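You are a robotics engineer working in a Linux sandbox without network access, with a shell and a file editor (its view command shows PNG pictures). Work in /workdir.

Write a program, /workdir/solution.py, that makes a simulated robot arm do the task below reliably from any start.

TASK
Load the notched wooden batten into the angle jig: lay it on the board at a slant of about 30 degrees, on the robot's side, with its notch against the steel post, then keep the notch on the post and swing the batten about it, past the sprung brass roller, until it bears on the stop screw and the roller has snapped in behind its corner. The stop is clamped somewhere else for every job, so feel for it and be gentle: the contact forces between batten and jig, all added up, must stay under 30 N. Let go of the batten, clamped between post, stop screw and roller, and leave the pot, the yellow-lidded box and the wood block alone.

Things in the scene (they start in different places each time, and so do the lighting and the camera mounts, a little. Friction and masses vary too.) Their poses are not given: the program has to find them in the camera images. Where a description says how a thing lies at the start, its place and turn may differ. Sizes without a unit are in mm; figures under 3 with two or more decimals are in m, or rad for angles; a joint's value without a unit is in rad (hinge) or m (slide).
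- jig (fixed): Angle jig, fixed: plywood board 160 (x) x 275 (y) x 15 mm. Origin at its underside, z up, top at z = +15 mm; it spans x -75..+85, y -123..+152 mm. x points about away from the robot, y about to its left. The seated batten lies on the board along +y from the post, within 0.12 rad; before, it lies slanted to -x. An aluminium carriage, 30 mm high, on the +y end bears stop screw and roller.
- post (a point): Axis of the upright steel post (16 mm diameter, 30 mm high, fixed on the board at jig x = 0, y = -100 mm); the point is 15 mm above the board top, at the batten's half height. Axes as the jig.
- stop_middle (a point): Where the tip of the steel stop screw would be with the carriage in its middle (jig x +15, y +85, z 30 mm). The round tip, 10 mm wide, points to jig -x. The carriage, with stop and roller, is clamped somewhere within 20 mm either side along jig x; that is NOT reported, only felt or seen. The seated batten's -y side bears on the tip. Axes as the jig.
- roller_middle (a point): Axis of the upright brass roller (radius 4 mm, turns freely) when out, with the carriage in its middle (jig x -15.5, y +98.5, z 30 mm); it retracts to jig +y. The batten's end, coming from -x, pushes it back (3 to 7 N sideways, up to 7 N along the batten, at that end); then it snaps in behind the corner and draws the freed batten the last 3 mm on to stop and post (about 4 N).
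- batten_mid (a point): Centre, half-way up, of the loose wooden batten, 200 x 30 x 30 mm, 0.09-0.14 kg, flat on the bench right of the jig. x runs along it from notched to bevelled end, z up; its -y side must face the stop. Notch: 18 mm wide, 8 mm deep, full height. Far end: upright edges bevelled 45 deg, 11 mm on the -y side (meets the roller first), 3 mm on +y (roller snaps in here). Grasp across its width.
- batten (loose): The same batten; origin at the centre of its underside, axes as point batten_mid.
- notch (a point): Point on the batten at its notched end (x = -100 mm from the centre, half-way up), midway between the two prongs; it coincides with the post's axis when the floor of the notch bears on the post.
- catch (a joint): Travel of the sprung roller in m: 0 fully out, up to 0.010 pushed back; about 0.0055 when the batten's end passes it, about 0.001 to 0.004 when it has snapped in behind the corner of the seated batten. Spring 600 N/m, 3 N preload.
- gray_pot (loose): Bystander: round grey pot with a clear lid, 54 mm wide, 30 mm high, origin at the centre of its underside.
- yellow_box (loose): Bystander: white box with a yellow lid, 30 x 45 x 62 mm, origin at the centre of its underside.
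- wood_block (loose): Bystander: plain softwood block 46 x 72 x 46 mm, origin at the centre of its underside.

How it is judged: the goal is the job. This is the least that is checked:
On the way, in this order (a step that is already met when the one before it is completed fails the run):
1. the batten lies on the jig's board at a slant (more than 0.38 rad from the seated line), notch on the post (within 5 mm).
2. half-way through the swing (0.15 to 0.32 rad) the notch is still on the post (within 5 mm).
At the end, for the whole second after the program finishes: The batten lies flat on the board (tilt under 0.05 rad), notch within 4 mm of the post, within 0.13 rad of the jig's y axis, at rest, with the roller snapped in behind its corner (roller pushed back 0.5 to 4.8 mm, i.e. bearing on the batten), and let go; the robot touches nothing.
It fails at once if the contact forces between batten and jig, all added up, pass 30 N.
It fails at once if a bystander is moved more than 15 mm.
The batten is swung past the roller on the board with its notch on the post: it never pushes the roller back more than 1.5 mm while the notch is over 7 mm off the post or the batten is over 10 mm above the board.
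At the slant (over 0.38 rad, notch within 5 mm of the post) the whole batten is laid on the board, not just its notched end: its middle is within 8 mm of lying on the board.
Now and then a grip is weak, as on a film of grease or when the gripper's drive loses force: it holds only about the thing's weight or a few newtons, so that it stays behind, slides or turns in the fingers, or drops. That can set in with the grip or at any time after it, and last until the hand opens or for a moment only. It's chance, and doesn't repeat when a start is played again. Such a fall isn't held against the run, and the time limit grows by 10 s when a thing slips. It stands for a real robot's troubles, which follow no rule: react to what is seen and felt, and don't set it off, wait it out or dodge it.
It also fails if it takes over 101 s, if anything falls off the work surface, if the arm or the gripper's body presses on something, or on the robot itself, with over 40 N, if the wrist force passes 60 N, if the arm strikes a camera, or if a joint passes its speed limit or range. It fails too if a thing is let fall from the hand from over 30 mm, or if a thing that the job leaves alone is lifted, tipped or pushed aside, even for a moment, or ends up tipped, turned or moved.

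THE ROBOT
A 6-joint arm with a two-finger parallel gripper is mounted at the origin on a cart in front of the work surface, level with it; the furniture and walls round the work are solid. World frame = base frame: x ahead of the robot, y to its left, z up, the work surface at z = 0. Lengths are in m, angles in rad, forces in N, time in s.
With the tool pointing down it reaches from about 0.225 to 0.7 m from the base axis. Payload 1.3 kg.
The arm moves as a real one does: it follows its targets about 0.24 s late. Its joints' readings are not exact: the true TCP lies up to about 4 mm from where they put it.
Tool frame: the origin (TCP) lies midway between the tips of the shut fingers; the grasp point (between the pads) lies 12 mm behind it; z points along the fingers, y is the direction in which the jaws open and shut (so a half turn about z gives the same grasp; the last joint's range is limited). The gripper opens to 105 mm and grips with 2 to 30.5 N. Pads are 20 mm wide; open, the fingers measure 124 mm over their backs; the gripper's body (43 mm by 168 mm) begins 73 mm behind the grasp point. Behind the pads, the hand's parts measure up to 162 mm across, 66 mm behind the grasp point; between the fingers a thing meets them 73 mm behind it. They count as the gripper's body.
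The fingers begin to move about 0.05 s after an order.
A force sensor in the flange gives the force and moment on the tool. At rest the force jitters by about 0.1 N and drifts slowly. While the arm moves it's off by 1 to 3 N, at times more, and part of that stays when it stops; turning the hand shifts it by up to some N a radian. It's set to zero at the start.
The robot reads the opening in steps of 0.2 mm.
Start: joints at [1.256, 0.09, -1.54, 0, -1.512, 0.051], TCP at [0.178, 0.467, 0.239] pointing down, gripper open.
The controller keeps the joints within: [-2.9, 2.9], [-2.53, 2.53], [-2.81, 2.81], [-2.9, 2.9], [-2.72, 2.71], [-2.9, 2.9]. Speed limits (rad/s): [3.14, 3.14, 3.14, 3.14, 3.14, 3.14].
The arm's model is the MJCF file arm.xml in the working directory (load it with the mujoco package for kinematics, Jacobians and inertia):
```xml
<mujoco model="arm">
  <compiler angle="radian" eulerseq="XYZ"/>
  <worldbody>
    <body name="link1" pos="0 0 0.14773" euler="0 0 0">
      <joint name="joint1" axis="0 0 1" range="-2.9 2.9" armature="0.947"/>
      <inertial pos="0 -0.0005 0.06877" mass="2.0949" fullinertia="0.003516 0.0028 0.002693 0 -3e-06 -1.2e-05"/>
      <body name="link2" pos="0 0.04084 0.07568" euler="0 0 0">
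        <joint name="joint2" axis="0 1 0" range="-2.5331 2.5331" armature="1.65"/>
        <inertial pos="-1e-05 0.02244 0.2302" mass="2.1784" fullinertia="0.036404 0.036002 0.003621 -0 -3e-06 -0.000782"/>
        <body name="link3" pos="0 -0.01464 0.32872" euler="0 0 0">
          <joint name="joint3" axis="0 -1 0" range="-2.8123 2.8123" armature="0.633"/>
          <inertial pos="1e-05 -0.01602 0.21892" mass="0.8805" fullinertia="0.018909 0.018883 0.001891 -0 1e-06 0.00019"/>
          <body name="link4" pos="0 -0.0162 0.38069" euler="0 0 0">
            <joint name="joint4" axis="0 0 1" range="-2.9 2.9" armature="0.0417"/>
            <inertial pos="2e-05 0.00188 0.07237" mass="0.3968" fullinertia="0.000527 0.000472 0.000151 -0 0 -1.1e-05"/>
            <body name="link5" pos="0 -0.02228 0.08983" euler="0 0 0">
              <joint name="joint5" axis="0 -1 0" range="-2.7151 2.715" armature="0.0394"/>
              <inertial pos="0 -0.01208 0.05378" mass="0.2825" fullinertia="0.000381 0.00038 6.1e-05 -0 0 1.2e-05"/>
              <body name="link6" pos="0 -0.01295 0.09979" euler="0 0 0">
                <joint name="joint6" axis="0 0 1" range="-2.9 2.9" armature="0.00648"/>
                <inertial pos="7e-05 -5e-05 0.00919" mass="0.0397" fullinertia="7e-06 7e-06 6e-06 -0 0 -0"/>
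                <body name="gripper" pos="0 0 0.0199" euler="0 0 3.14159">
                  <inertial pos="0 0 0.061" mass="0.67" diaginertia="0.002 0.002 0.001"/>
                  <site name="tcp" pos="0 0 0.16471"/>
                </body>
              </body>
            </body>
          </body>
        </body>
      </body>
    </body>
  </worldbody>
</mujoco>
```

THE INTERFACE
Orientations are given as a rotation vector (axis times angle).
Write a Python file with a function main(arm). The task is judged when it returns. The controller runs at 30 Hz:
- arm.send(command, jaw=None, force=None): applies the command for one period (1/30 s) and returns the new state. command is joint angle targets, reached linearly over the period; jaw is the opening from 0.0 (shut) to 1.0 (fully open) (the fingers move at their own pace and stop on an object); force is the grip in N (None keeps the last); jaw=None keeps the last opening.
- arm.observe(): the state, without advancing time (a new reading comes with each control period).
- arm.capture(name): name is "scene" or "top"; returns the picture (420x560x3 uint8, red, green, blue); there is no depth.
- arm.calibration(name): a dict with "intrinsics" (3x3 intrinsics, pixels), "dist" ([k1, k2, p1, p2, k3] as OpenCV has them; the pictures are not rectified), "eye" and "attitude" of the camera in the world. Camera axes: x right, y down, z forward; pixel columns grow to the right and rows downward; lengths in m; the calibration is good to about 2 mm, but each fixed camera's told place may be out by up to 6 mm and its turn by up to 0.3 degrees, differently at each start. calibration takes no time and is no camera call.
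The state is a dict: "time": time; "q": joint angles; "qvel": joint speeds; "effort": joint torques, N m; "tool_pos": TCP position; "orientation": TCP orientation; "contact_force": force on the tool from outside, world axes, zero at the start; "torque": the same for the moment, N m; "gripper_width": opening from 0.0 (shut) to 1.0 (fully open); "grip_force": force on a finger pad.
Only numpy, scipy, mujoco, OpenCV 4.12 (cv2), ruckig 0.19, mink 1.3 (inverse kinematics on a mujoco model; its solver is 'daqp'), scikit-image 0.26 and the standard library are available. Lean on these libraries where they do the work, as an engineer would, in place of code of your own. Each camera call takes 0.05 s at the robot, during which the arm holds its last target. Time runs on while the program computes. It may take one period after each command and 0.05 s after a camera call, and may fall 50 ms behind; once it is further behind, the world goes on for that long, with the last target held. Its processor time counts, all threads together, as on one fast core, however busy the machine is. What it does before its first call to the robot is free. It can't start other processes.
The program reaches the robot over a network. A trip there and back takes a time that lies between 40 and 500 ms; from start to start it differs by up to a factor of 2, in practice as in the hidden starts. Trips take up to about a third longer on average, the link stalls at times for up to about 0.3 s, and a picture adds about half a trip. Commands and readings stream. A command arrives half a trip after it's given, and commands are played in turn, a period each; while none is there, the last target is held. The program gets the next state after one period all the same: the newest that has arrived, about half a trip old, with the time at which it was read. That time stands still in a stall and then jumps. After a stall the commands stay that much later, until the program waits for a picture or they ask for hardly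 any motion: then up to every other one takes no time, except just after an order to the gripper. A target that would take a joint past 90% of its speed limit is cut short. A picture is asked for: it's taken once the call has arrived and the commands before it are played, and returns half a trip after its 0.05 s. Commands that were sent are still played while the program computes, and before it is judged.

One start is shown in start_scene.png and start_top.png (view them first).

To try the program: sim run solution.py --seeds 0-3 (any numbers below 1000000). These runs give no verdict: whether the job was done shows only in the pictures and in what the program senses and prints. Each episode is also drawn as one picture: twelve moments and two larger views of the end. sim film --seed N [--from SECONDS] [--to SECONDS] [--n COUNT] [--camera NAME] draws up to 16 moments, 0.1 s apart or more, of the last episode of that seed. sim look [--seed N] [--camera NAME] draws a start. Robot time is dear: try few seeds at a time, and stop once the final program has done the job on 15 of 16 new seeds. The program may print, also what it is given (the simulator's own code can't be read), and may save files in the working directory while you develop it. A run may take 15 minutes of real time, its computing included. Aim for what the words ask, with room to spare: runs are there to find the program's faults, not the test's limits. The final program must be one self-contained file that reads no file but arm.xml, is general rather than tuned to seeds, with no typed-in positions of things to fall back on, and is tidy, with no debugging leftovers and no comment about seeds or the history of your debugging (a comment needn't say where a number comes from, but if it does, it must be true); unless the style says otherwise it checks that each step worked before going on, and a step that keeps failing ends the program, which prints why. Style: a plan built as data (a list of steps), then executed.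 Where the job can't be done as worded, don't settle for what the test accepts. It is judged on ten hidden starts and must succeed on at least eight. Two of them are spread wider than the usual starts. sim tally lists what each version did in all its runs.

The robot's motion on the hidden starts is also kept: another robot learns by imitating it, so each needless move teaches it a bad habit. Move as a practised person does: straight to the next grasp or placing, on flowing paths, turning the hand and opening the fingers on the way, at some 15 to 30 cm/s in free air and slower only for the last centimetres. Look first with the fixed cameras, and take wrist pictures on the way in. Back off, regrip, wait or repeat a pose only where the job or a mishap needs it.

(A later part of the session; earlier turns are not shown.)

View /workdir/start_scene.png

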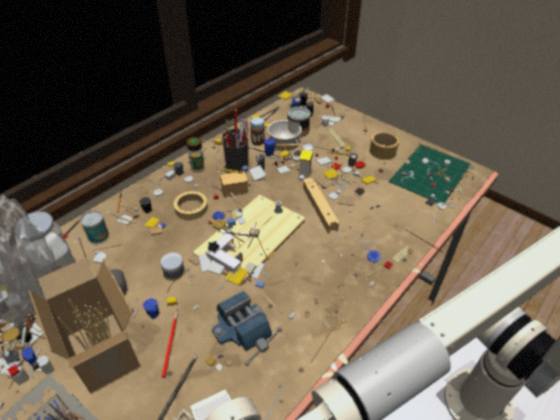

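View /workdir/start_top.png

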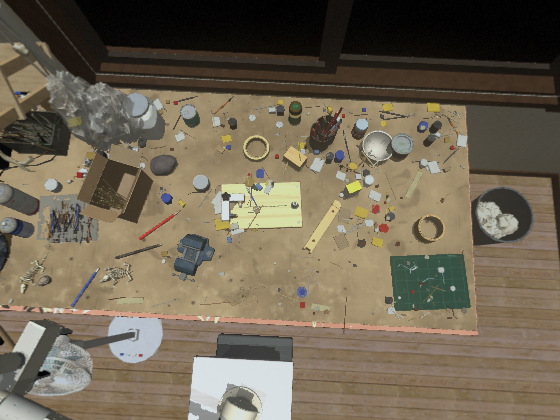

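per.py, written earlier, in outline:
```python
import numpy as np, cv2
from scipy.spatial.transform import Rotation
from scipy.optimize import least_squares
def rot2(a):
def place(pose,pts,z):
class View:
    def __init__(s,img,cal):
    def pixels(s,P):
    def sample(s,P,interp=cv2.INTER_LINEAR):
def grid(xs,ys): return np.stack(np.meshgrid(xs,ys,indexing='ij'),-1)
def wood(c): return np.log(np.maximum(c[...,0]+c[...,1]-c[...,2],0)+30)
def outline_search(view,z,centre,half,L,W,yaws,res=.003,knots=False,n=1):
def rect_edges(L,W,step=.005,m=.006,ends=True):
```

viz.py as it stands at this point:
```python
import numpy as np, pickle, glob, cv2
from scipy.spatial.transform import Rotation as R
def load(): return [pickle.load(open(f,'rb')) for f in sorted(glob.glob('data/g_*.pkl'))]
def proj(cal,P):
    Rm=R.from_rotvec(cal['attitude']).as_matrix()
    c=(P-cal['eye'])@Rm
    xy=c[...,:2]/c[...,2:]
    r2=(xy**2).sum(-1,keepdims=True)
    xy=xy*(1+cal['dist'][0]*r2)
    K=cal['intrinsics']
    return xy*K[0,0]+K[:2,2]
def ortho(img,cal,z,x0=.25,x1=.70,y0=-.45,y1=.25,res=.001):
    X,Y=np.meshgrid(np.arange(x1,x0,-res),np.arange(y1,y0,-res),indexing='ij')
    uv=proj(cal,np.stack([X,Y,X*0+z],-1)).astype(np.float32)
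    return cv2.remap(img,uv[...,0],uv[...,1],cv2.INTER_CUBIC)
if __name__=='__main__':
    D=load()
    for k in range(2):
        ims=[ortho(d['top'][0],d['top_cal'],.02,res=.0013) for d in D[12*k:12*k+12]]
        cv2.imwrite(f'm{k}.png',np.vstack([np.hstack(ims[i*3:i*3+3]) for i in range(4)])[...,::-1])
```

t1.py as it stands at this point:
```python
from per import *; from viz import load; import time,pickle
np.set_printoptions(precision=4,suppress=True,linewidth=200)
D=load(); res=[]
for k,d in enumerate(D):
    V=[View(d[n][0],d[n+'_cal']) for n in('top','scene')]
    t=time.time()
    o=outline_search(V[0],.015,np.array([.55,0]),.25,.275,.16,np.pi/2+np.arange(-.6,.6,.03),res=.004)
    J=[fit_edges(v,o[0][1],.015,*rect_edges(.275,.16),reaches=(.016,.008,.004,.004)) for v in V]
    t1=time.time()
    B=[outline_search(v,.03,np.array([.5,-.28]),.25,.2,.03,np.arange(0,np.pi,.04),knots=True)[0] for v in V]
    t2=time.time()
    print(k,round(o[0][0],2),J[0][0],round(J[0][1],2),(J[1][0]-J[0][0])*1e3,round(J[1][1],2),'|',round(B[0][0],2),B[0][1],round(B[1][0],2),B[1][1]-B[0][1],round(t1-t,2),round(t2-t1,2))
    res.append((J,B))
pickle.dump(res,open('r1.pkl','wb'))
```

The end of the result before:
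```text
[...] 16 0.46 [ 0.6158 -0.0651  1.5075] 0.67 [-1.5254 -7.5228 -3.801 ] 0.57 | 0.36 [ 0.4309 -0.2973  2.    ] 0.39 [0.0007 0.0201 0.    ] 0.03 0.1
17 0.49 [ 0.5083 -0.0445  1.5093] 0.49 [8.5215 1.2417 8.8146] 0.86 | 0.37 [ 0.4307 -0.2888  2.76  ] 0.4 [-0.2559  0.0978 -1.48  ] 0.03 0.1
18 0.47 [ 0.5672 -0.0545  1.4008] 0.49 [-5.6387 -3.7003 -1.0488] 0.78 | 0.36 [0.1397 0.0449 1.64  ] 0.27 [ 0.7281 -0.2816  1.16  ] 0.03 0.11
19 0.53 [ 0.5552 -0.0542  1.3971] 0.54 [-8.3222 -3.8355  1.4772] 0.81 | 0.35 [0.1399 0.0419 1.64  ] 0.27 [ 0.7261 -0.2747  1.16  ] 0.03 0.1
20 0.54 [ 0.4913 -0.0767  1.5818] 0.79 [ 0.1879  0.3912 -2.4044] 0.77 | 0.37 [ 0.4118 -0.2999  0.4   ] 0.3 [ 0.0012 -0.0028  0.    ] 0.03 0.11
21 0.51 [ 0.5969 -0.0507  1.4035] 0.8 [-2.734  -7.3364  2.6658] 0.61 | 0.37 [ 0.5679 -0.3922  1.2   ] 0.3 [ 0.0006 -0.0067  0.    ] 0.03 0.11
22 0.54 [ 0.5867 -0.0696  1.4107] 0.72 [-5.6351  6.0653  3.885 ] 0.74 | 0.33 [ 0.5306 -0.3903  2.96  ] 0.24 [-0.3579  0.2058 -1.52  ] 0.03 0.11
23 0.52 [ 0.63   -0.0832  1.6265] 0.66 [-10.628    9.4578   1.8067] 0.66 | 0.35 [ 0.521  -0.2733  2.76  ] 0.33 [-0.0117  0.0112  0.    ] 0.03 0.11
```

```bash
cd /workdir; cat > t2.py <<'E'
from per import *; from viz import load; import time,pickle
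D=load(); res=pickle.load(open('r1.pkl','rb'))
rows=[]
for ci,n in enumerate(('top','scene')):
  row=[]
  for z in (.015,.045):
    ims=[]
    for d,(J,B) in zip(D,res):
        v=View(d[n][0],d[n+'_cal']); p=J[ci][0]; 
        jig=np.r_[p[:2]+rot2(p[2]-np.pi/2)@[-.005,-.0145],p[2]-np.pi/2]
        ims.append(v.sample(place(jig,grid(np.arange(.1,-.1,-.0004),np.arange(.17,-.15,-.0004)),z),cv2.INTER_CUBIC))
    m=np.clip(np.mean(ims,0) if z<.02 else ims[20],0,255).astype(np.uint8)
    px=lambda x,y:(int((.17-y)/.0004),int((.1-x)/.0004))
    cv2.rectangle(m,px(.085,.152),px(-.075,-.123),(255,0,0),1); cv2.circle(m,px(0,-.1),20,(255,0,0),1)
    row.append(m)
  rows.append(np.hstack(row))
cv2.imwrite('z.png',np.vstack(rows)[...,::-1])
rows=[]
for k,(d,(J,B)) in enumerate(zip(D,res)):
    if B[0][1][0]<.3: continue
    r=[]
    for ci,n in enumerate(('top','scene')):
        v=View(d[n][0],d[n+'_cal']); p=B[0][1].copy()
        if ci: p[:2]+=(J[1][0]-J[0][0])[:2]
        p,q=fit_edges(v,p,.03,*rect_edges(.2,.03,ends=False,m=.015),reaches=(.008,.004,.004))
        m=np.clip(v.sample(place(p,grid(np.arange(-.125,.125,.0004),np.arange(-.025,.025,.0004)),.03),cv2.INTER_CUBIC),0,255).astype(np.uint8)
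        r.append(np.rot90(m))
    rows.append(np.hstack(r))
cv2.imwrite('z2.png',np.vstack(rows[:14])[...,::-1])
E
python t2.py
```

View /workdir/z.png

View /workdir/z2.png

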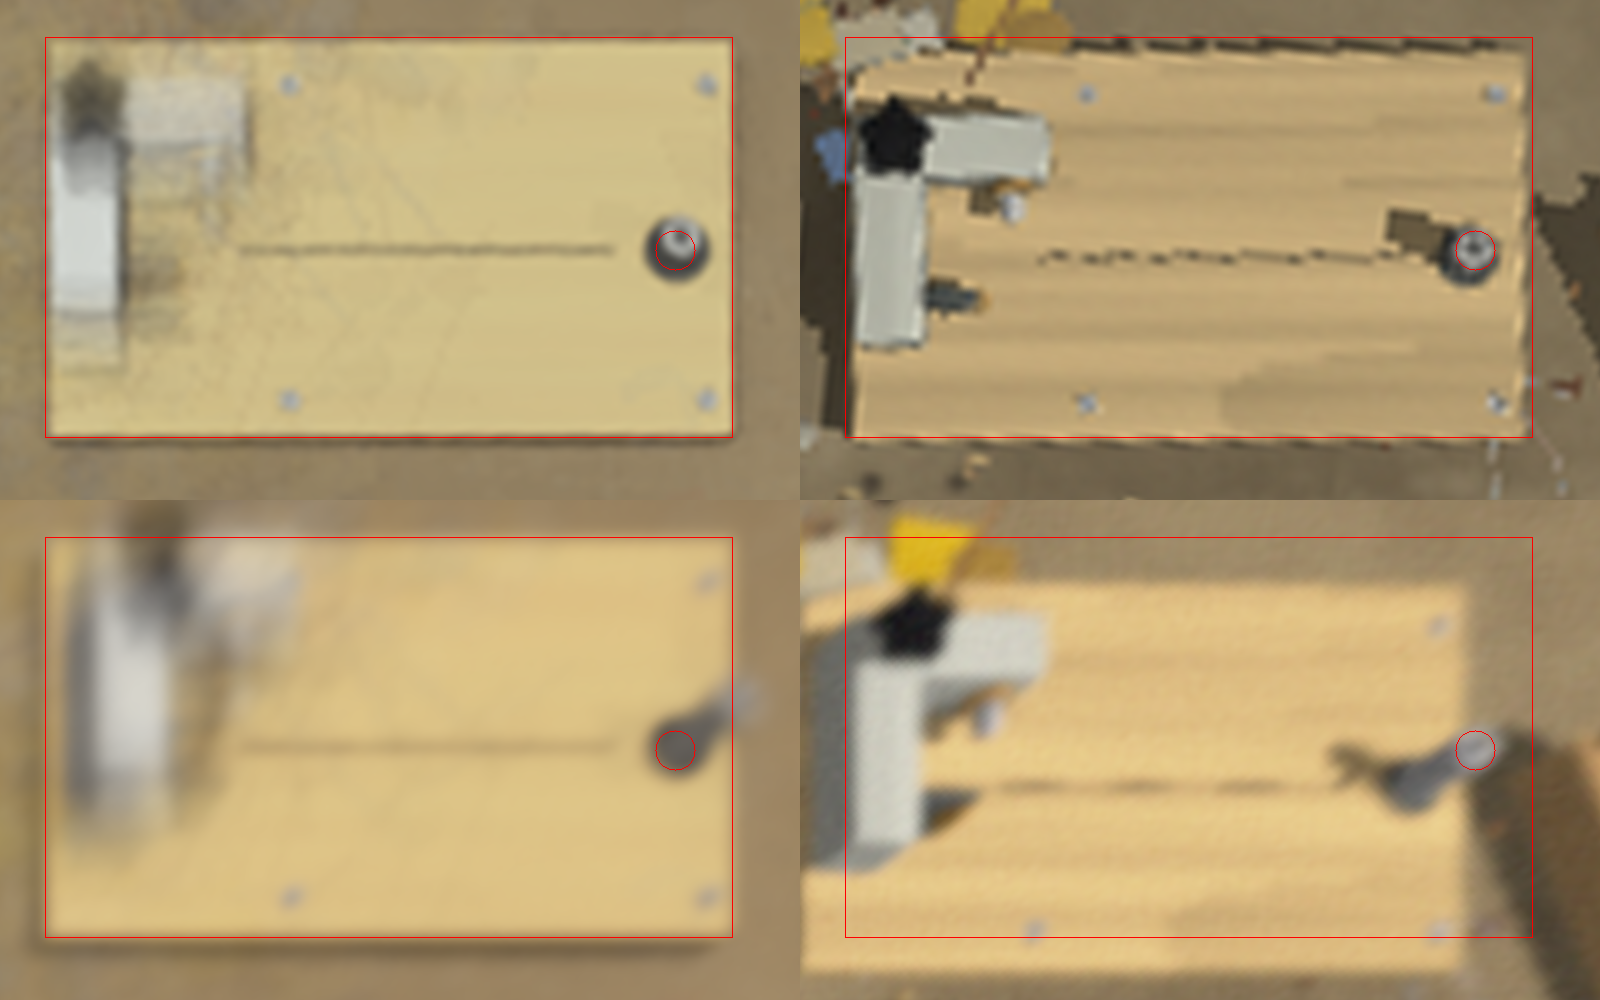

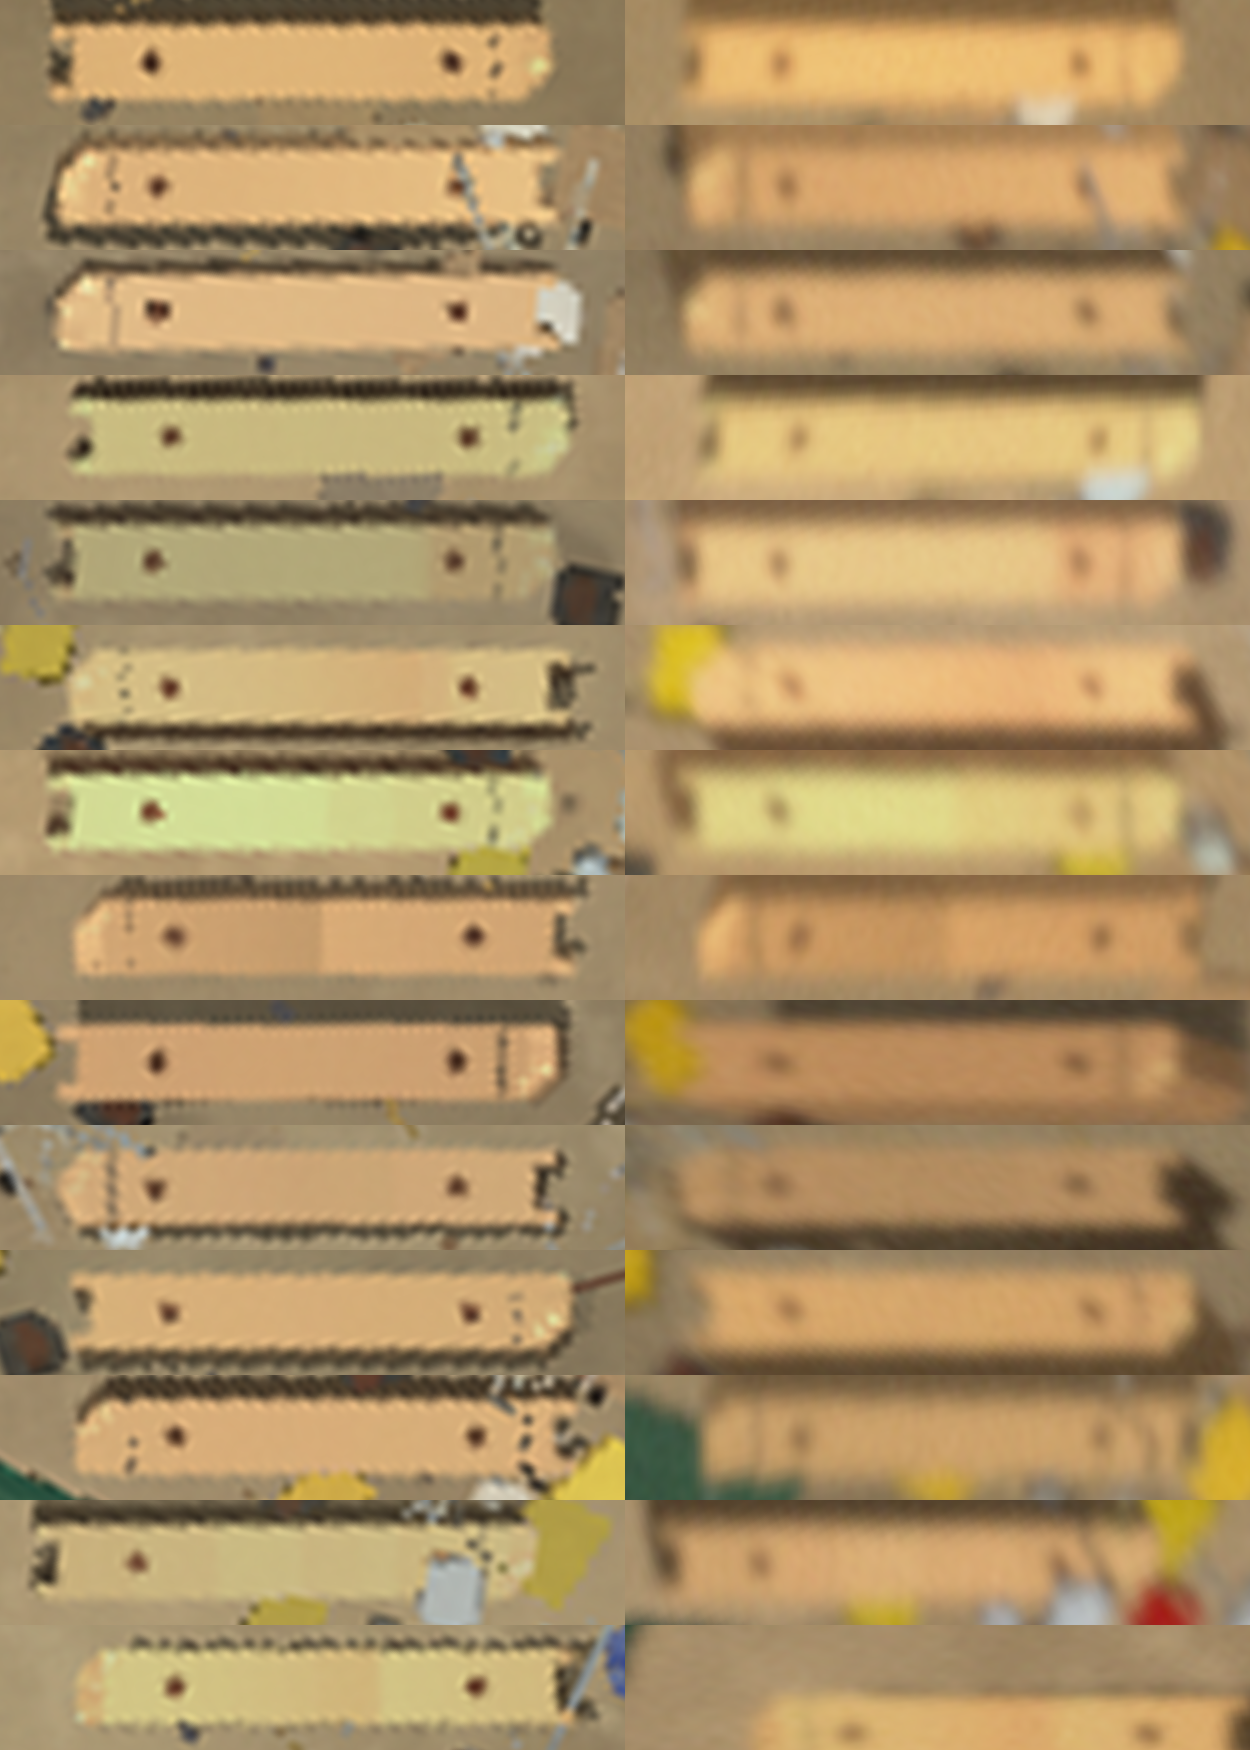

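```bash
cd /workdir; cat > per.py <<'E'
import numpy as np, cv2
from scipy.spatial.transform import Rotation
from scipy.optimize import least_squares
cv2.setNumThreads(1)
BOARD_SIZE=(0.160,0.275); BOARD_CENTRE=np.array([0.005,0.0145]); BOARD_TOP=0.015
POST=np.array([0,-0.1]); LENGTH,WIDTH=0.2,0.03; KNOT_X=0.06; LINE_X=0.078

# ---------------------------------------------------------------- geometry

def rot2(angle):
    c, s = np.cos(angle), np.sin(angle)
    return np.array([[c, -s], [s, c]])


def wrap(angle):
    return (angle + np.pi) % (2 * np.pi) - np.pi


def grid(xs, ys):
    return np.stack(np.meshgrid(xs, ys, indexing="ij"), -1)


def place(pose, points, z):
    """World points for points given in the plane frame pose = (x, y, yaw), at height z."""
    xy = np.asarray(points, float) @ rot2(pose[2]).T + pose[:2]
    return np.concatenate([xy, np.broadcast_to(z, xy.shape[:-1])[..., None]], -1)


def shifted(pose, offset, turn=0.0):
    """A plane frame moved by an offset along its own axes."""
    return np.r_[pose[:2] + rot2(pose[2]) @ offset, pose[2] + turn]


def on_batten(knots, points):
    """World points for points on the batten's top face, given its two knots (..., 2, 3)."""
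    along = knots[..., 1, :] - knots[..., 0, :]
    along = along / np.linalg.norm(along, axis=-1, keepdims=True)
    across = np.cross([0, 0, 1.0], along)
    across /= np.linalg.norm(across, axis=-1, keepdims=True)
    return knots.mean(-2)[..., None, :] + np.reshape(points, (-1, 2)) @ np.stack([along, across], -2)


# ------------------------------------------------------------------ vision

class Camera:
    """A fixed camera and its latest picture."""

    def __init__(self, name, calibration):
        self.name = name
        self.K = np.array(calibration["intrinsics"])
        self.dist = np.array(calibration["dist"])
        self.eye = np.array(calibration["eye"])
        self.axes = Rotation.from_rotvec(calibration["attitude"]).as_matrix()
        self.image = None

    def colours(self, points, interpolation=cv2.INTER_LINEAR):
        """The picture's colours at an array (rows, columns, 3) of world points."""
        local = (points - self.eye) @ self.axes
        xy = local[..., :2] / local[..., 2:]
        r2 = (xy ** 2).sum(-1, keepdims=True)
        xy = xy * (1 + self.dist[0] * r2 + self.dist[1] * r2 ** 2)
        pixels = (xy * np.diag(self.K)[:2] + self.K[:2, 2]).astype(np.float32)
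        return cv2.remap(self.image, pixels, None, interpolation, borderMode=cv2.BORDER_REPLICATE)

    def along_ray(self, point, z):
        """The point at height z that the camera sees in the same direction as the given one."""
        ray = point - self.eye
        return self.eye + ray * (np.asarray(z) - self.eye[2])[..., None] / ray[..., 2:]

    def realign(self, seen, true):
        """Move the camera so that the plane frame it saw at `seen` comes to lie at `true`."""
        turn = Rotation.from_euler("z", true[2] - seen[2]).as_matrix()
        self.axes = turn @ self.axes
        self.eye = turn @ (self.eye - [*seen[:2], 0]) + [*true[:2], 0]


def woodiness(colours):
    """High for pale wood, low for the bench, metal and shadow; logarithmic, so lighting cancels."""
    return np.log(np.maximum(colours[..., 0] + colours[..., 1] - colours[..., 2], 0) + 30)


def slide(image, rows, columns):
    return np.roll(image, (-rows, -columns), (0, 1))


def search(camera, centre, radius, z, yaws, cell, rate):
    """The best (score, pose) for each yaw, best first; rate scores an overhead map turned to it."""
    axis = np.arange(-radius, radius, cell)
    overhead = woodiness(camera.colours(place(np.r_[centre, 0], grid(axis, axis), z)))
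    found = []
    for yaw in yaws:
        turn = cv2.getRotationMatrix2D((radius / cell, radius / cell), -np.degrees(yaw), 1)
        scores = rate(cv2.warpAffine(overhead, turn, overhead.shape, borderMode=cv2.BORDER_REPLICATE))
        scores[np.hypot(axis[:, None], axis) > radius - 0.12] = -np.inf
        i, j = np.unravel_index(scores.argmax(), scores.shape)
        found.append((scores[i, j], shifted(np.r_[centre, yaw], [axis[i], axis[j]])))
    return sorted(found, key=lambda entry: -entry[0])


def falls(overhead):
    """How steeply the map falls along its two axes, capped so that no single edge dominates."""
    return (np.clip(slide(overhead, -1, 0) - slide(overhead, 1, 0), -0.2, 0.2),
            np.clip(slide(overhead, 0, -1) - slide(overhead, 0, 1), -0.2, 0.2))


def rate_board(overhead, cell=0.004):
    nx, ny = (round(side / cell / 2) for side in BOARD_SIZE)
    fall_x, fall_y = falls(overhead)
    long_edge, short_edge = cv2.blur(fall_x, (2 * ny - 1, 1)), cv2.blur(fall_y, (1, 2 * nx - 1))
    far, near = slide(long_edge, nx, 0), -slide(long_edge, -nx, 0)
    return np.minimum(far, near) + (far + near + slide(short_edge, 0, ny) - slide(short_edge, 0, -ny)) / 2


def rate_batten(overhead, cell=0.003):
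    nx, ny, knot = round(LENGTH / cell / 2), round(WIDTH / cell / 2), round(KNOT_X / cell)
    fall_x, fall_y = falls(overhead)
    edge = cv2.blur(fall_y, (1, 2 * nx - 1))
    sides = slide(edge, 0, ny) - slide(edge, 0, -ny)
    rough = cv2.blur(np.abs(fall_x) + np.abs(fall_y), (2 * ny - 5, 2 * knot - 7))
    ring = np.minimum.reduce([slide(overhead, *step) for step in ((3, 0), (-3, 0), (0, 3), (0, -3))])
    spot = np.clip(cv2.dilate(ring - overhead, np.ones((2, 2))), 0, 0.4)
    return sides - 2 * rough + 0.4 * (slide(spot, knot, 0) + slide(spot, -knot, 0))


def fit_board(camera, pose):
    """Refine the pose of the board's centre on its edges; also gives the share of edge that fits."""
    points, normals = [], []
    for normal in np.array([[1, 0], [-1, 0], [0, 1], [0, -1]]):
        tangent = normal[::-1]
        half = abs(tangent @ BOARD_SIZE) / 2 - 0.006
        for s in np.arange(-half, half, 0.005):
            points.append(normal * BOARD_SIZE / 2 + s * tangent)
            normals.append(normal)
    points, normals = np.array(points), np.array(normals)
    jacobian = np.c_[normals, normals[:, 1] * points[:, 0] - normals[:, 0] * points[:, 1]]
    for reach in (0.02, 0.008, 0.005, 0.004):
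        offsets = np.arange(-reach - 0.002, reach + 0.0021, 0.0005)
        probes = place(pose, points[:, None] + normals[:, None] * offsets[:, None], BOARD_TOP)
        profile = np.exp(woodiness(camera.colours(probes, cv2.INTER_CUBIC)))
        fall = (profile[:, :-8] - profile[:, 8:]) / np.median(profile[:, 0])
        offsets = offsets[4:-4]
        peak, height = fall.argmax(1), fall.max(1)
        good = (height > 0.06) & (peak > 0) & (peak < len(offsets) - 1)
        weight = np.clip(fall - 0.6 * height[:, None], 0, None) * (abs(offsets - offsets[peak, None]) < 0.003)
        edge = (weight @ offsets / (weight.sum(1) + 1e-9))[good]
        if good.sum() < 20:
            return pose, 0.0
        fit = least_squares(lambda x: jacobian[good] @ x - edge, np.zeros(3), lambda x: jacobian[good],
                            loss="cauchy", f_scale=reach / 4, x_scale=[1, 1, 10])
        pose = shifted(pose, fit.x[:2], fit.x[2])
    return pose, np.sum(abs(fit.fun) < 0.002) / len(points)


def find_jig(cameras):
    """The jig's pose, as the mean of what the cameras see; they are realigned to agree on it."""
    _, rough = search(cameras[0], np.array([0.5, 0.0]), 0.46, BOARD_TOP,
                      np.arange(-0.7, 0.7, 0.03), 0.004, rate_board)[0]
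    poses, shares = zip(*(fit_board(camera, rough) for camera in cameras))
    board = np.mean(poses, 0)
    for camera, pose in zip(cameras, poses):
        camera.realign(pose, board)
    return shifted(board, -BOARD_CENTRE), shares


def find_stop(cameras, jig):
    """The carriage's offset along jig x, from the grey top of its two arms and its black knob."""
    offsets = np.arange(-0.024, 0.0241, 0.0005)
    def seen(camera, xs, ys, z):
        points = grid(xs, ys).reshape(-1, 2) + offsets[:, None, None] * [1, 0]
        colours = camera.colours(place(jig, points, z))
        return (colours[..., 2] / (colours[..., 0] + colours[..., 1] + 20) * 2).clip(0, 1).mean(1), colours.mean((1, 2))
    out=[]
    for camera in cameras:
        out.append(offsets)
    return out


def batten_likeness(camera, knots):
    """How much the picture looks like the batten's top face, for each pair of knots (n, 2, 3)."""
    def seen(points):
        return woodiness(camera.colours(on_batten(knots, points)))
    xs = np.linspace(-0.085, 0.085, 18)
    score = 0
    for side in (-1, 1):
        step = seen(grid(xs, [side * 0.0125])) - seen(grid(xs, [side * 0.0175]))
        score += np.abs(np.clip(step, -0.3, 0.3).mean(1))
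        ring = seen([[side * KNOT_X + dx, dy] for dx, dy in ((.008, 0), (-.008, 0), (0, .008), (0, -.008))])
        core = seen(grid([side * KNOT_X + dx for dx in (-.001, .001)], [-.001, .001]))
        score += np.clip(np.sort(ring, 1)[:, 1] - core.mean(1), 0, 0.5) * (0.6 if camera.name == "top" else 1.5)
    face = seen(grid(np.linspace(-0.048, 0.048, 9), [-0.009, 0, 0.009]))
    return score - 2 * np.abs(face - np.median(face, 1, keepdims=True)).clip(0, 0.3).mean(1)


def best_knots(camera, knots, spread):
    """Move a pair of knots over the picture, as one rigid piece, to where it fits best."""
    for scale in (1, 0.4, 0.15):
        steps = np.linspace(-1, 1, 7) * scale
        along, left, right = (axis.ravel() for axis in np.meshgrid(steps * spread[0], steps * spread[1], steps * spread[1]))
        ends = np.stack([np.c_[along - KNOT_X, left], np.c_[along + KNOT_X, right]], 1)
        trials = on_batten(knots, ends).reshape(-1, 2, 3)
        scores = batten_likeness(camera, trials) - 0.5 * np.abs(along)
        knots = trials[scores.argmax()]
    return scores.max(), knots


def bevel_evidence(camera, knots):
    """Positive if the second knot is at the bevelled end, negative if it is at the notched end."""
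    def seen(pair, xs, ys):
        return np.log(camera.colours(on_batten(pair[None], grid(xs, ys)))[0] + 20).reshape(len(xs), len(ys), 3)
    evidence = []
    for pair in (knots, knots[::-1]):
        wood = np.median(seen(pair, [0.07, 0.084, 0.087], [-0.006, 0, 0.006]).reshape(-1, 3), 0)
        def foreign(xs, ys):
            difference = seen(pair, xs, ys) - wood
            darker = -difference.mean(-1)
            tint = np.linalg.norm(difference + darker[..., None], axis=-1)
            return np.clip((np.maximum(darker, 0) + tint) / 0.25, 0, 1).mean()
        tip = foreign([0.094, 0.096], [-0.002, 0.001, 0.004])
        corner = foreign([0.096, 0.098], [-0.013, -0.011])
        strip = seen(pair, LINE_X + np.array([-0.005, -0.001, 0.001, 0.005]), np.linspace(-0.011, 0.011, 12)).mean(-1)
        line = np.clip(np.minimum(strip[0], strip[3]) - np.minimum(strip[1], strip[2]), -0.1, 0.1).mean() / 0.05
        evidence.append(np.array([-tip, 0.5 * corner, line]))
    return evidence[0] - evidence[1]


def find_batten(cameras, centre, radius, heights):
    top, scene = cameras
    candidates = []
    for _, pose in search(top, centre, radius + 0.12, heights[0], np.arange(0, np.pi, 0.04), 0.003, rate_batten):
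        if len(candidates) < 4 and all(np.linalg.norm((pose - other) * [1, 1, 0.1]) > 0.03 for other in candidates):
            candidates.append(pose)
    found = []
    for pose in candidates:
        score, knots = best_knots(top, place(pose, [[-KNOT_X, 0], [KNOT_X, 0]], heights[0]), (0.009, 0.004))
        trials = top.along_ray(knots, grid(heights, heights).reshape(-1, 2))
        knots = trials[batten_likeness(scene, trials).argmax()]
        side_score, side_knots = best_knots(scene, knots, (0.004, 0.003))
        found.append((score + side_score, knots, side_knots))
    found.sort(key=lambda e:-e[0])
    score, knots, side_knots = found[0]
    ev = bevel_evidence(top, knots), bevel_evidence(scene, side_knots)
    if np.sum(ev)<0: knots,side_knots=knots[::-1],side_knots[::-1]; ev=-np.array(ev)
    return knots,side_knots,[f[0] for f in found],ev
E
cat > t1.py <<'E'
from per import *; from viz import load; import time,pickle
np.set_printoptions(precision=3,suppress=True,linewidth=200)
D=load(); rows=[]; car=[]
for k,d in enumerate(D):
    C=[Camera(n,d[n+'_cal']) for n in('top','scene')]
    for c in C: c.image=d[c.name][0].astype(np.float32)
    t=time.time()
    jig,sh=find_jig(C); t1=time.time()
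    kn,sk,sc,ev=find_batten(C,place(jig,[-.06,-.28],0)[:2],.25,np.array([.03]))
    print(k,jig,np.array(sh),kn.mean(0),(sk-kn).mean(0)[:2]*1e3,np.array(sc),*ev,round(np.sum(ev),2),round(t1-t,2),round(time.time()-t1,2))
    g=grid(np.arange(-.125,.125,.0007),np.arange(-.025,.025,.0007))
    rows.append(np.hstack([np.rot90(c.colours(on_batten(q,g).reshape(*g.shape[:2],3),cv2.INTER_CUBIC)) for c,q in zip(C,(kn,sk))]))
    car.append(np.hstack([c.colours(place(jig,grid(np.arange(.09,-.07,-.0008),np.arange(.16,.05,-.0008)),.045),cv2.INTER_CUBIC) for c in C]))
cv2.imwrite('z2.png',np.hstack([np.vstack(rows[:12]),np.vstack(rows[12:])])[...,::-1].clip(0,255))
cv2.imwrite('z.png',np.vstack([np.hstack(car[i*6:i*6+6]) for i in range(4)])[...,::-1].clip(0,255))
E
python t1.py
```

View /workdir/z2.png

View /workdir/z.png

```text
0 [ 0.648 -0.029  0.18 ] [0.578 0.639] [ 0.521 -0.281  0.03 ] [2.504 1.925] [1.953 0.827 0.519 0.446] [0.753 0.211 1.445] [0.789 0.    0.864] 4.06 0.08 0.21
1 [ 0.572 -0.105 -0.201] [0.837 0.807] [ 0.529 -0.366  0.03 ] [1.238 0.561] [1.782 0.649 0.485 0.295] [ 0.    -0.186  0.269] [-0.693  0.214  0.631] 0.23 0.06 0.2
2 [ 0.525 -0.092 -0.166] [0.922 0.855] [ 0.508 -0.333  0.03 ] [0.25  2.375] [1.914 0.645 0.507 0.265] [0.796 0.377 1.959] [0.756 0.12  1.231] 5.24 0.06 0.2
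3 [ 0.575 -0.066  0.035] [0.699 0.801] [ 0.491 -0.31   0.03 ] [-2.111 -0.354] [2.117 0.881 0.701 0.559] [0.944 0.172 1.138] [0.869 0.127 1.002] 4.25 0.06 0.19
4 [ 0.611 -0.071 -0.089] [0.645 0.843] [ 0.512 -0.302  0.03 ] [-1.615  0.236] [1.791 0.922 0.67  0.436] [0.793 0.371 1.149] [ 0.887 -0.084  0.942] 4.06 0.06 0.18
5 [ 0.64  -0.081 -0.176] [0.584 0.759] [ 0.487 -0.244  0.03 ] [ 0.553 -3.06 ] [2.11  0.762 0.616 0.49 ] [ 0.937 -0.07   1.924] [0.825 0.039 0.853] 4.51 0.06 0.2
6 [ 0.528 -0.12  -0.05 ] [0.717 0.831] [ 0.429 -0.379  0.03 ] [-0.31 -1.35] [1.682 0.622 0.411 0.317] [ 0.827 -0.05   1.673] [ 0.845 -0.101  0.912] 4.11 0.06 0.18
7 [ 0.508 -0.082 -0.111] [0.783 0.904] [ 0.549 -0.371  0.03 ] [0.848 1.309] [1.744 0.828 0.799 0.608] [ 0.681  0.042 -0.158] [ 0.89  -0.47  -0.209] 0.78 0.06 0.19
8 [ 0.487 -0.19   0.108] [0.825 0.88 ] [ 0.438 -0.378  0.03 ] [-0.417  0.84 ] [1.832 0.748 0.43  0.428] [0.822 0.195 1.424] [ 0.891 -0.     0.651] 3.98 0.06 0.2
9 [ 0.524 -0.067  0.112] [0.693 0.795] [ 0.471 -0.403  0.03 ] [-0.614 -2.773] [1.618 1.412 0.789 0.596] [0.909 0.16  1.821] [ 0.868 -0.126  0.908] 4.54 0.07 0.19
10 [ 0.677 -0.041 -0.137] [0.572 0.681] [ 0.426 -0.312  0.03 ] [ 3.19  -3.273] [1.69  0.941 0.824 0.367] [0.916 0.366 1.09 ] [0.781 0.303 1.166] 4.62 0.06 0.19
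11 [ 0.443 -0.097 -0.19 ] [0.723 0.867] [ 0.466 -0.323  0.03 ] [-1.043 -0.971] [2.029 1.497 0.742 0.455] [0.872 0.417 2.017] [ 0.866 -0.095  0.742] 4.82 0.06 0.19
12 [ 0.647 -0.002 -0.129] [0.681 0.705] [ 0.512 -0.272  0.03 ] [ 2.69  -2.776] [1.931 1.1   1.041 0.367] [0.92  0.354 1.966] [ 0.915 -0.127  0.509] 4.54 0.06 0.19
13 [ 0.499 -0.13  -0.098] [0.735 0.958] [ 0.423 -0.341  0.03 ] [ 0.236 -1.162] [2.029 0.664 0.441 0.365] [0.885 0.328 1.337] [0.834 0.088 0.552] 4.02 0.07 0.19
14 [ 0.655 -0.112  0.145] [0.669 0.765] [ 0.534 -0.389  0.03 ] [-2.019  0.497] [1.694 0.455 0.341 0.28 ] [ 0.963  0.298 -0.161] [0.747 0.004 0.659] 2.51 0.06 0.19
15 [ 0.615 -0.166 -0.192] [0.651 0.747] [ 0.537 -0.389  0.03 ] [-0.522 -0.05 ] [1.439 0.668 0.539 0.366] [0.873 0.438 1.294] [0.731 0.    0.264] 3.6 0.06 0.2
16 [ 0.61  -0.072 -0.065] [0.789 0.717] [ 0.429 -0.285  0.03 ] [1.472 1.278] [2.08  0.909 0.624 0.502] [ 0.429  0.123 -0.03 ] [ 0.624 -0.048  0.55 ] 1.65 0.07 0.19
17 [ 0.507 -0.058 -0.057] [0.572 0.88 ] [ 0.433 -0.286  0.03 ] [ 0.415 -1.124] [2.004 0.534 0.485 0.421] [0.942 0.265 1.958] [0.88  0.143 0.525] 4.71 0.06 0.19
18 [ 0.557 -0.07  -0.171] [0.59  0.795] [ 0.504 -0.36   0.03 ] [0.242 0.657] [1.719 0.666 0.404 0.235] [0.474 0.2   1.53 ] [0.694 0.143 0.104] 3.15 0.06 0.19
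19 [ 0.544 -0.07  -0.173] [0.693 0.843] [ 0.545 -0.362  0.03 ] [ 0.451 -1.643] [1.65  0.809 0.69  0.609] [ 0.537 -0.124  1.543] [ 0.863 -0.418  0.437] 2.84 0.06 0.19
20 [ 0.486 -0.091  0.01 ] [0.91  0.801] [ 0.415 -0.299  0.03 ] [ 0.649 -1.98 ] [1.893 0.752 0.447 0.364] [0.855 0.386 1.585] [0.822 0.177 1.292] 5.12 0.06 0.19
21 [ 0.588 -0.068 -0.166] [0.904 0.705] [ 0.568 -0.394  0.03 ] [0.5   1.595] [1.829 0.864 0.579 0.458] [ 0.978 -0.     1.04 ] [ 0.903 -0.021  1.042] 3.94 0.06 0.19
22 [ 0.577 -0.08  -0.159] [0.855 0.777] [ 0.526 -0.389  0.03 ] [-0.385 -0.943] [1.467 0.766 0.441 0.237] [0.21  0.475 0.193] [ 0.64   0.277 -1.728] 0.07 0.06 0.19
23 [ 0.62  -0.093  0.056] [0.795 0.813] [ 0.512 -0.267  0.03 ] [ 2.526 -0.353] [2.    0.655 0.591 0.174] [-0.     0.325  1.407] [0.237 0.101 0.456] 2.53 0.06 0.19
[ WARN:0@6.734] global loadsave.cpp:1063 imwrite_ Unsupported depth image for selected encoder is fallbacked to CV_8U.
```

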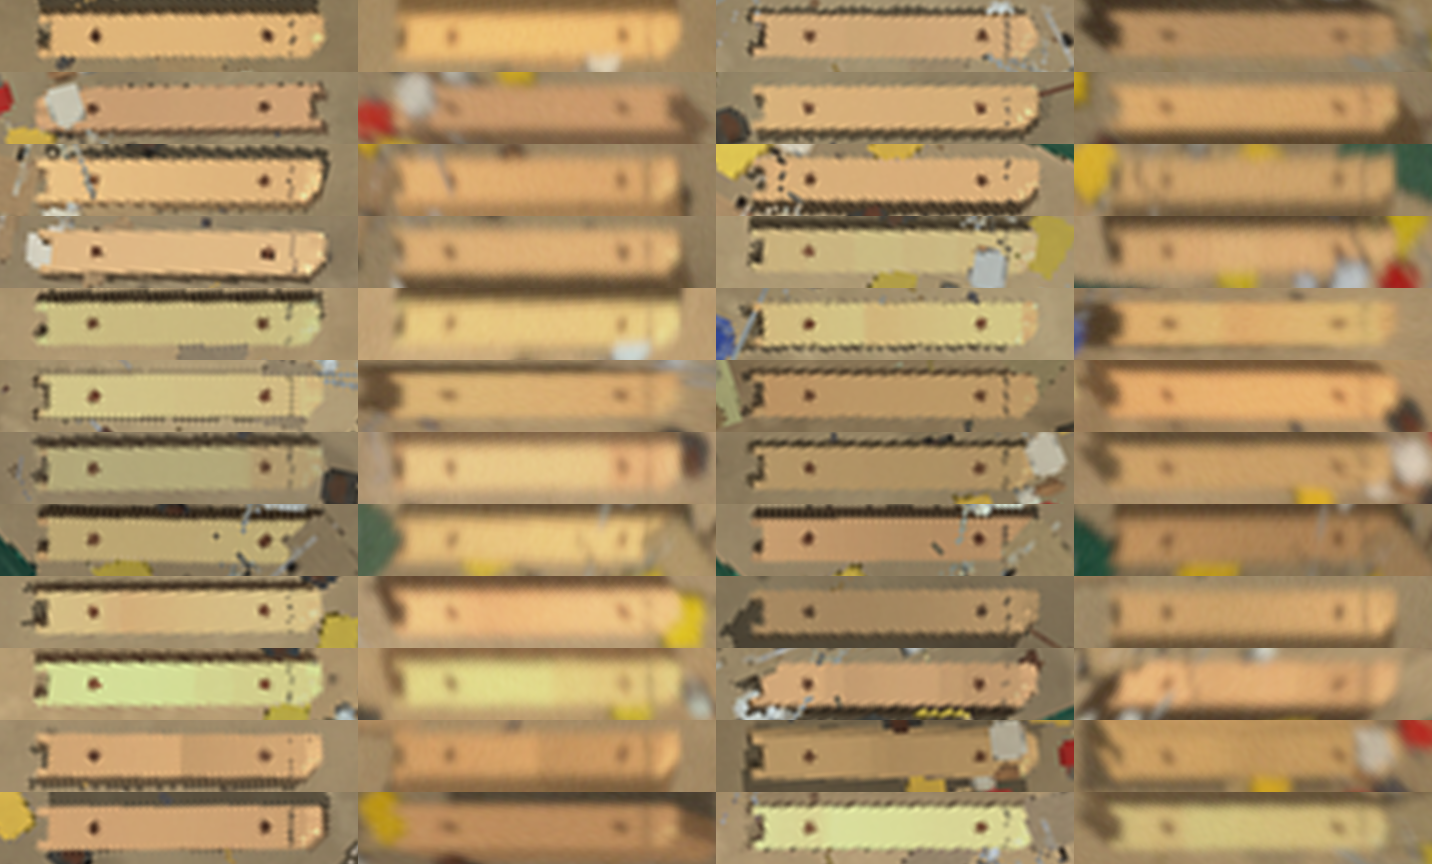

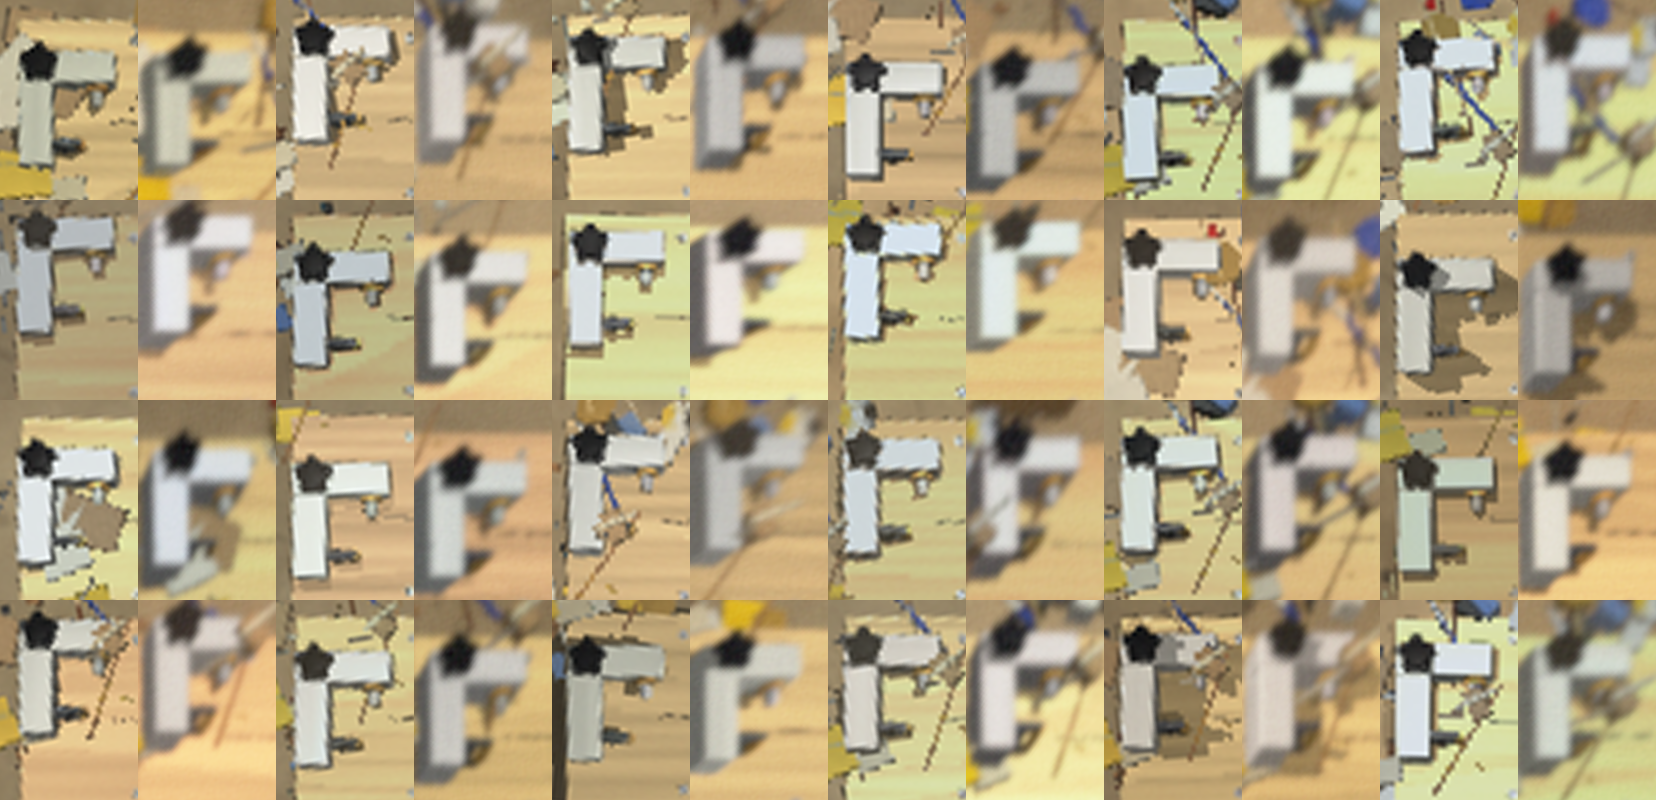

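```bash
cd /workdir; cat > t3.py <<'E'
from per import *; from viz import load; import time,pickle
D=load(); rows=[]; car=[];A=[]
for k,d in enumerate(D):
    C=[Camera(n,d[n+'_cal']) for n in('top','scene')]
    for c in C: c.image=d[c.name][0].astype(np.float32)
    jig,sh=find_jig(C)
    kn,sk,sc,ev=find_batten(C,place(jig,[-.06,-.28],0)[:2],.25,np.array([.03]))
    g=grid(np.arange(-.12,.12,.0003),np.arange(-.025,.025,.0003))
    r=np.hstack([np.rot90(c.colours(on_batten(q,g).reshape(*g.shape[:2],3),cv2.INTER_CUBIC)) for c,q in zip(C,(kn,sk))])
    if k in (1,7,16,19,21,22,23): rows.append(r)
    else: A.append(r)
rows.append(np.mean(A,0))
cv2.imwrite('z2.png',np.vstack(rows)[...,::-1].clip(0,255).astype(np.uint8))
E
python t3.py
```

View /workdir/z2.png

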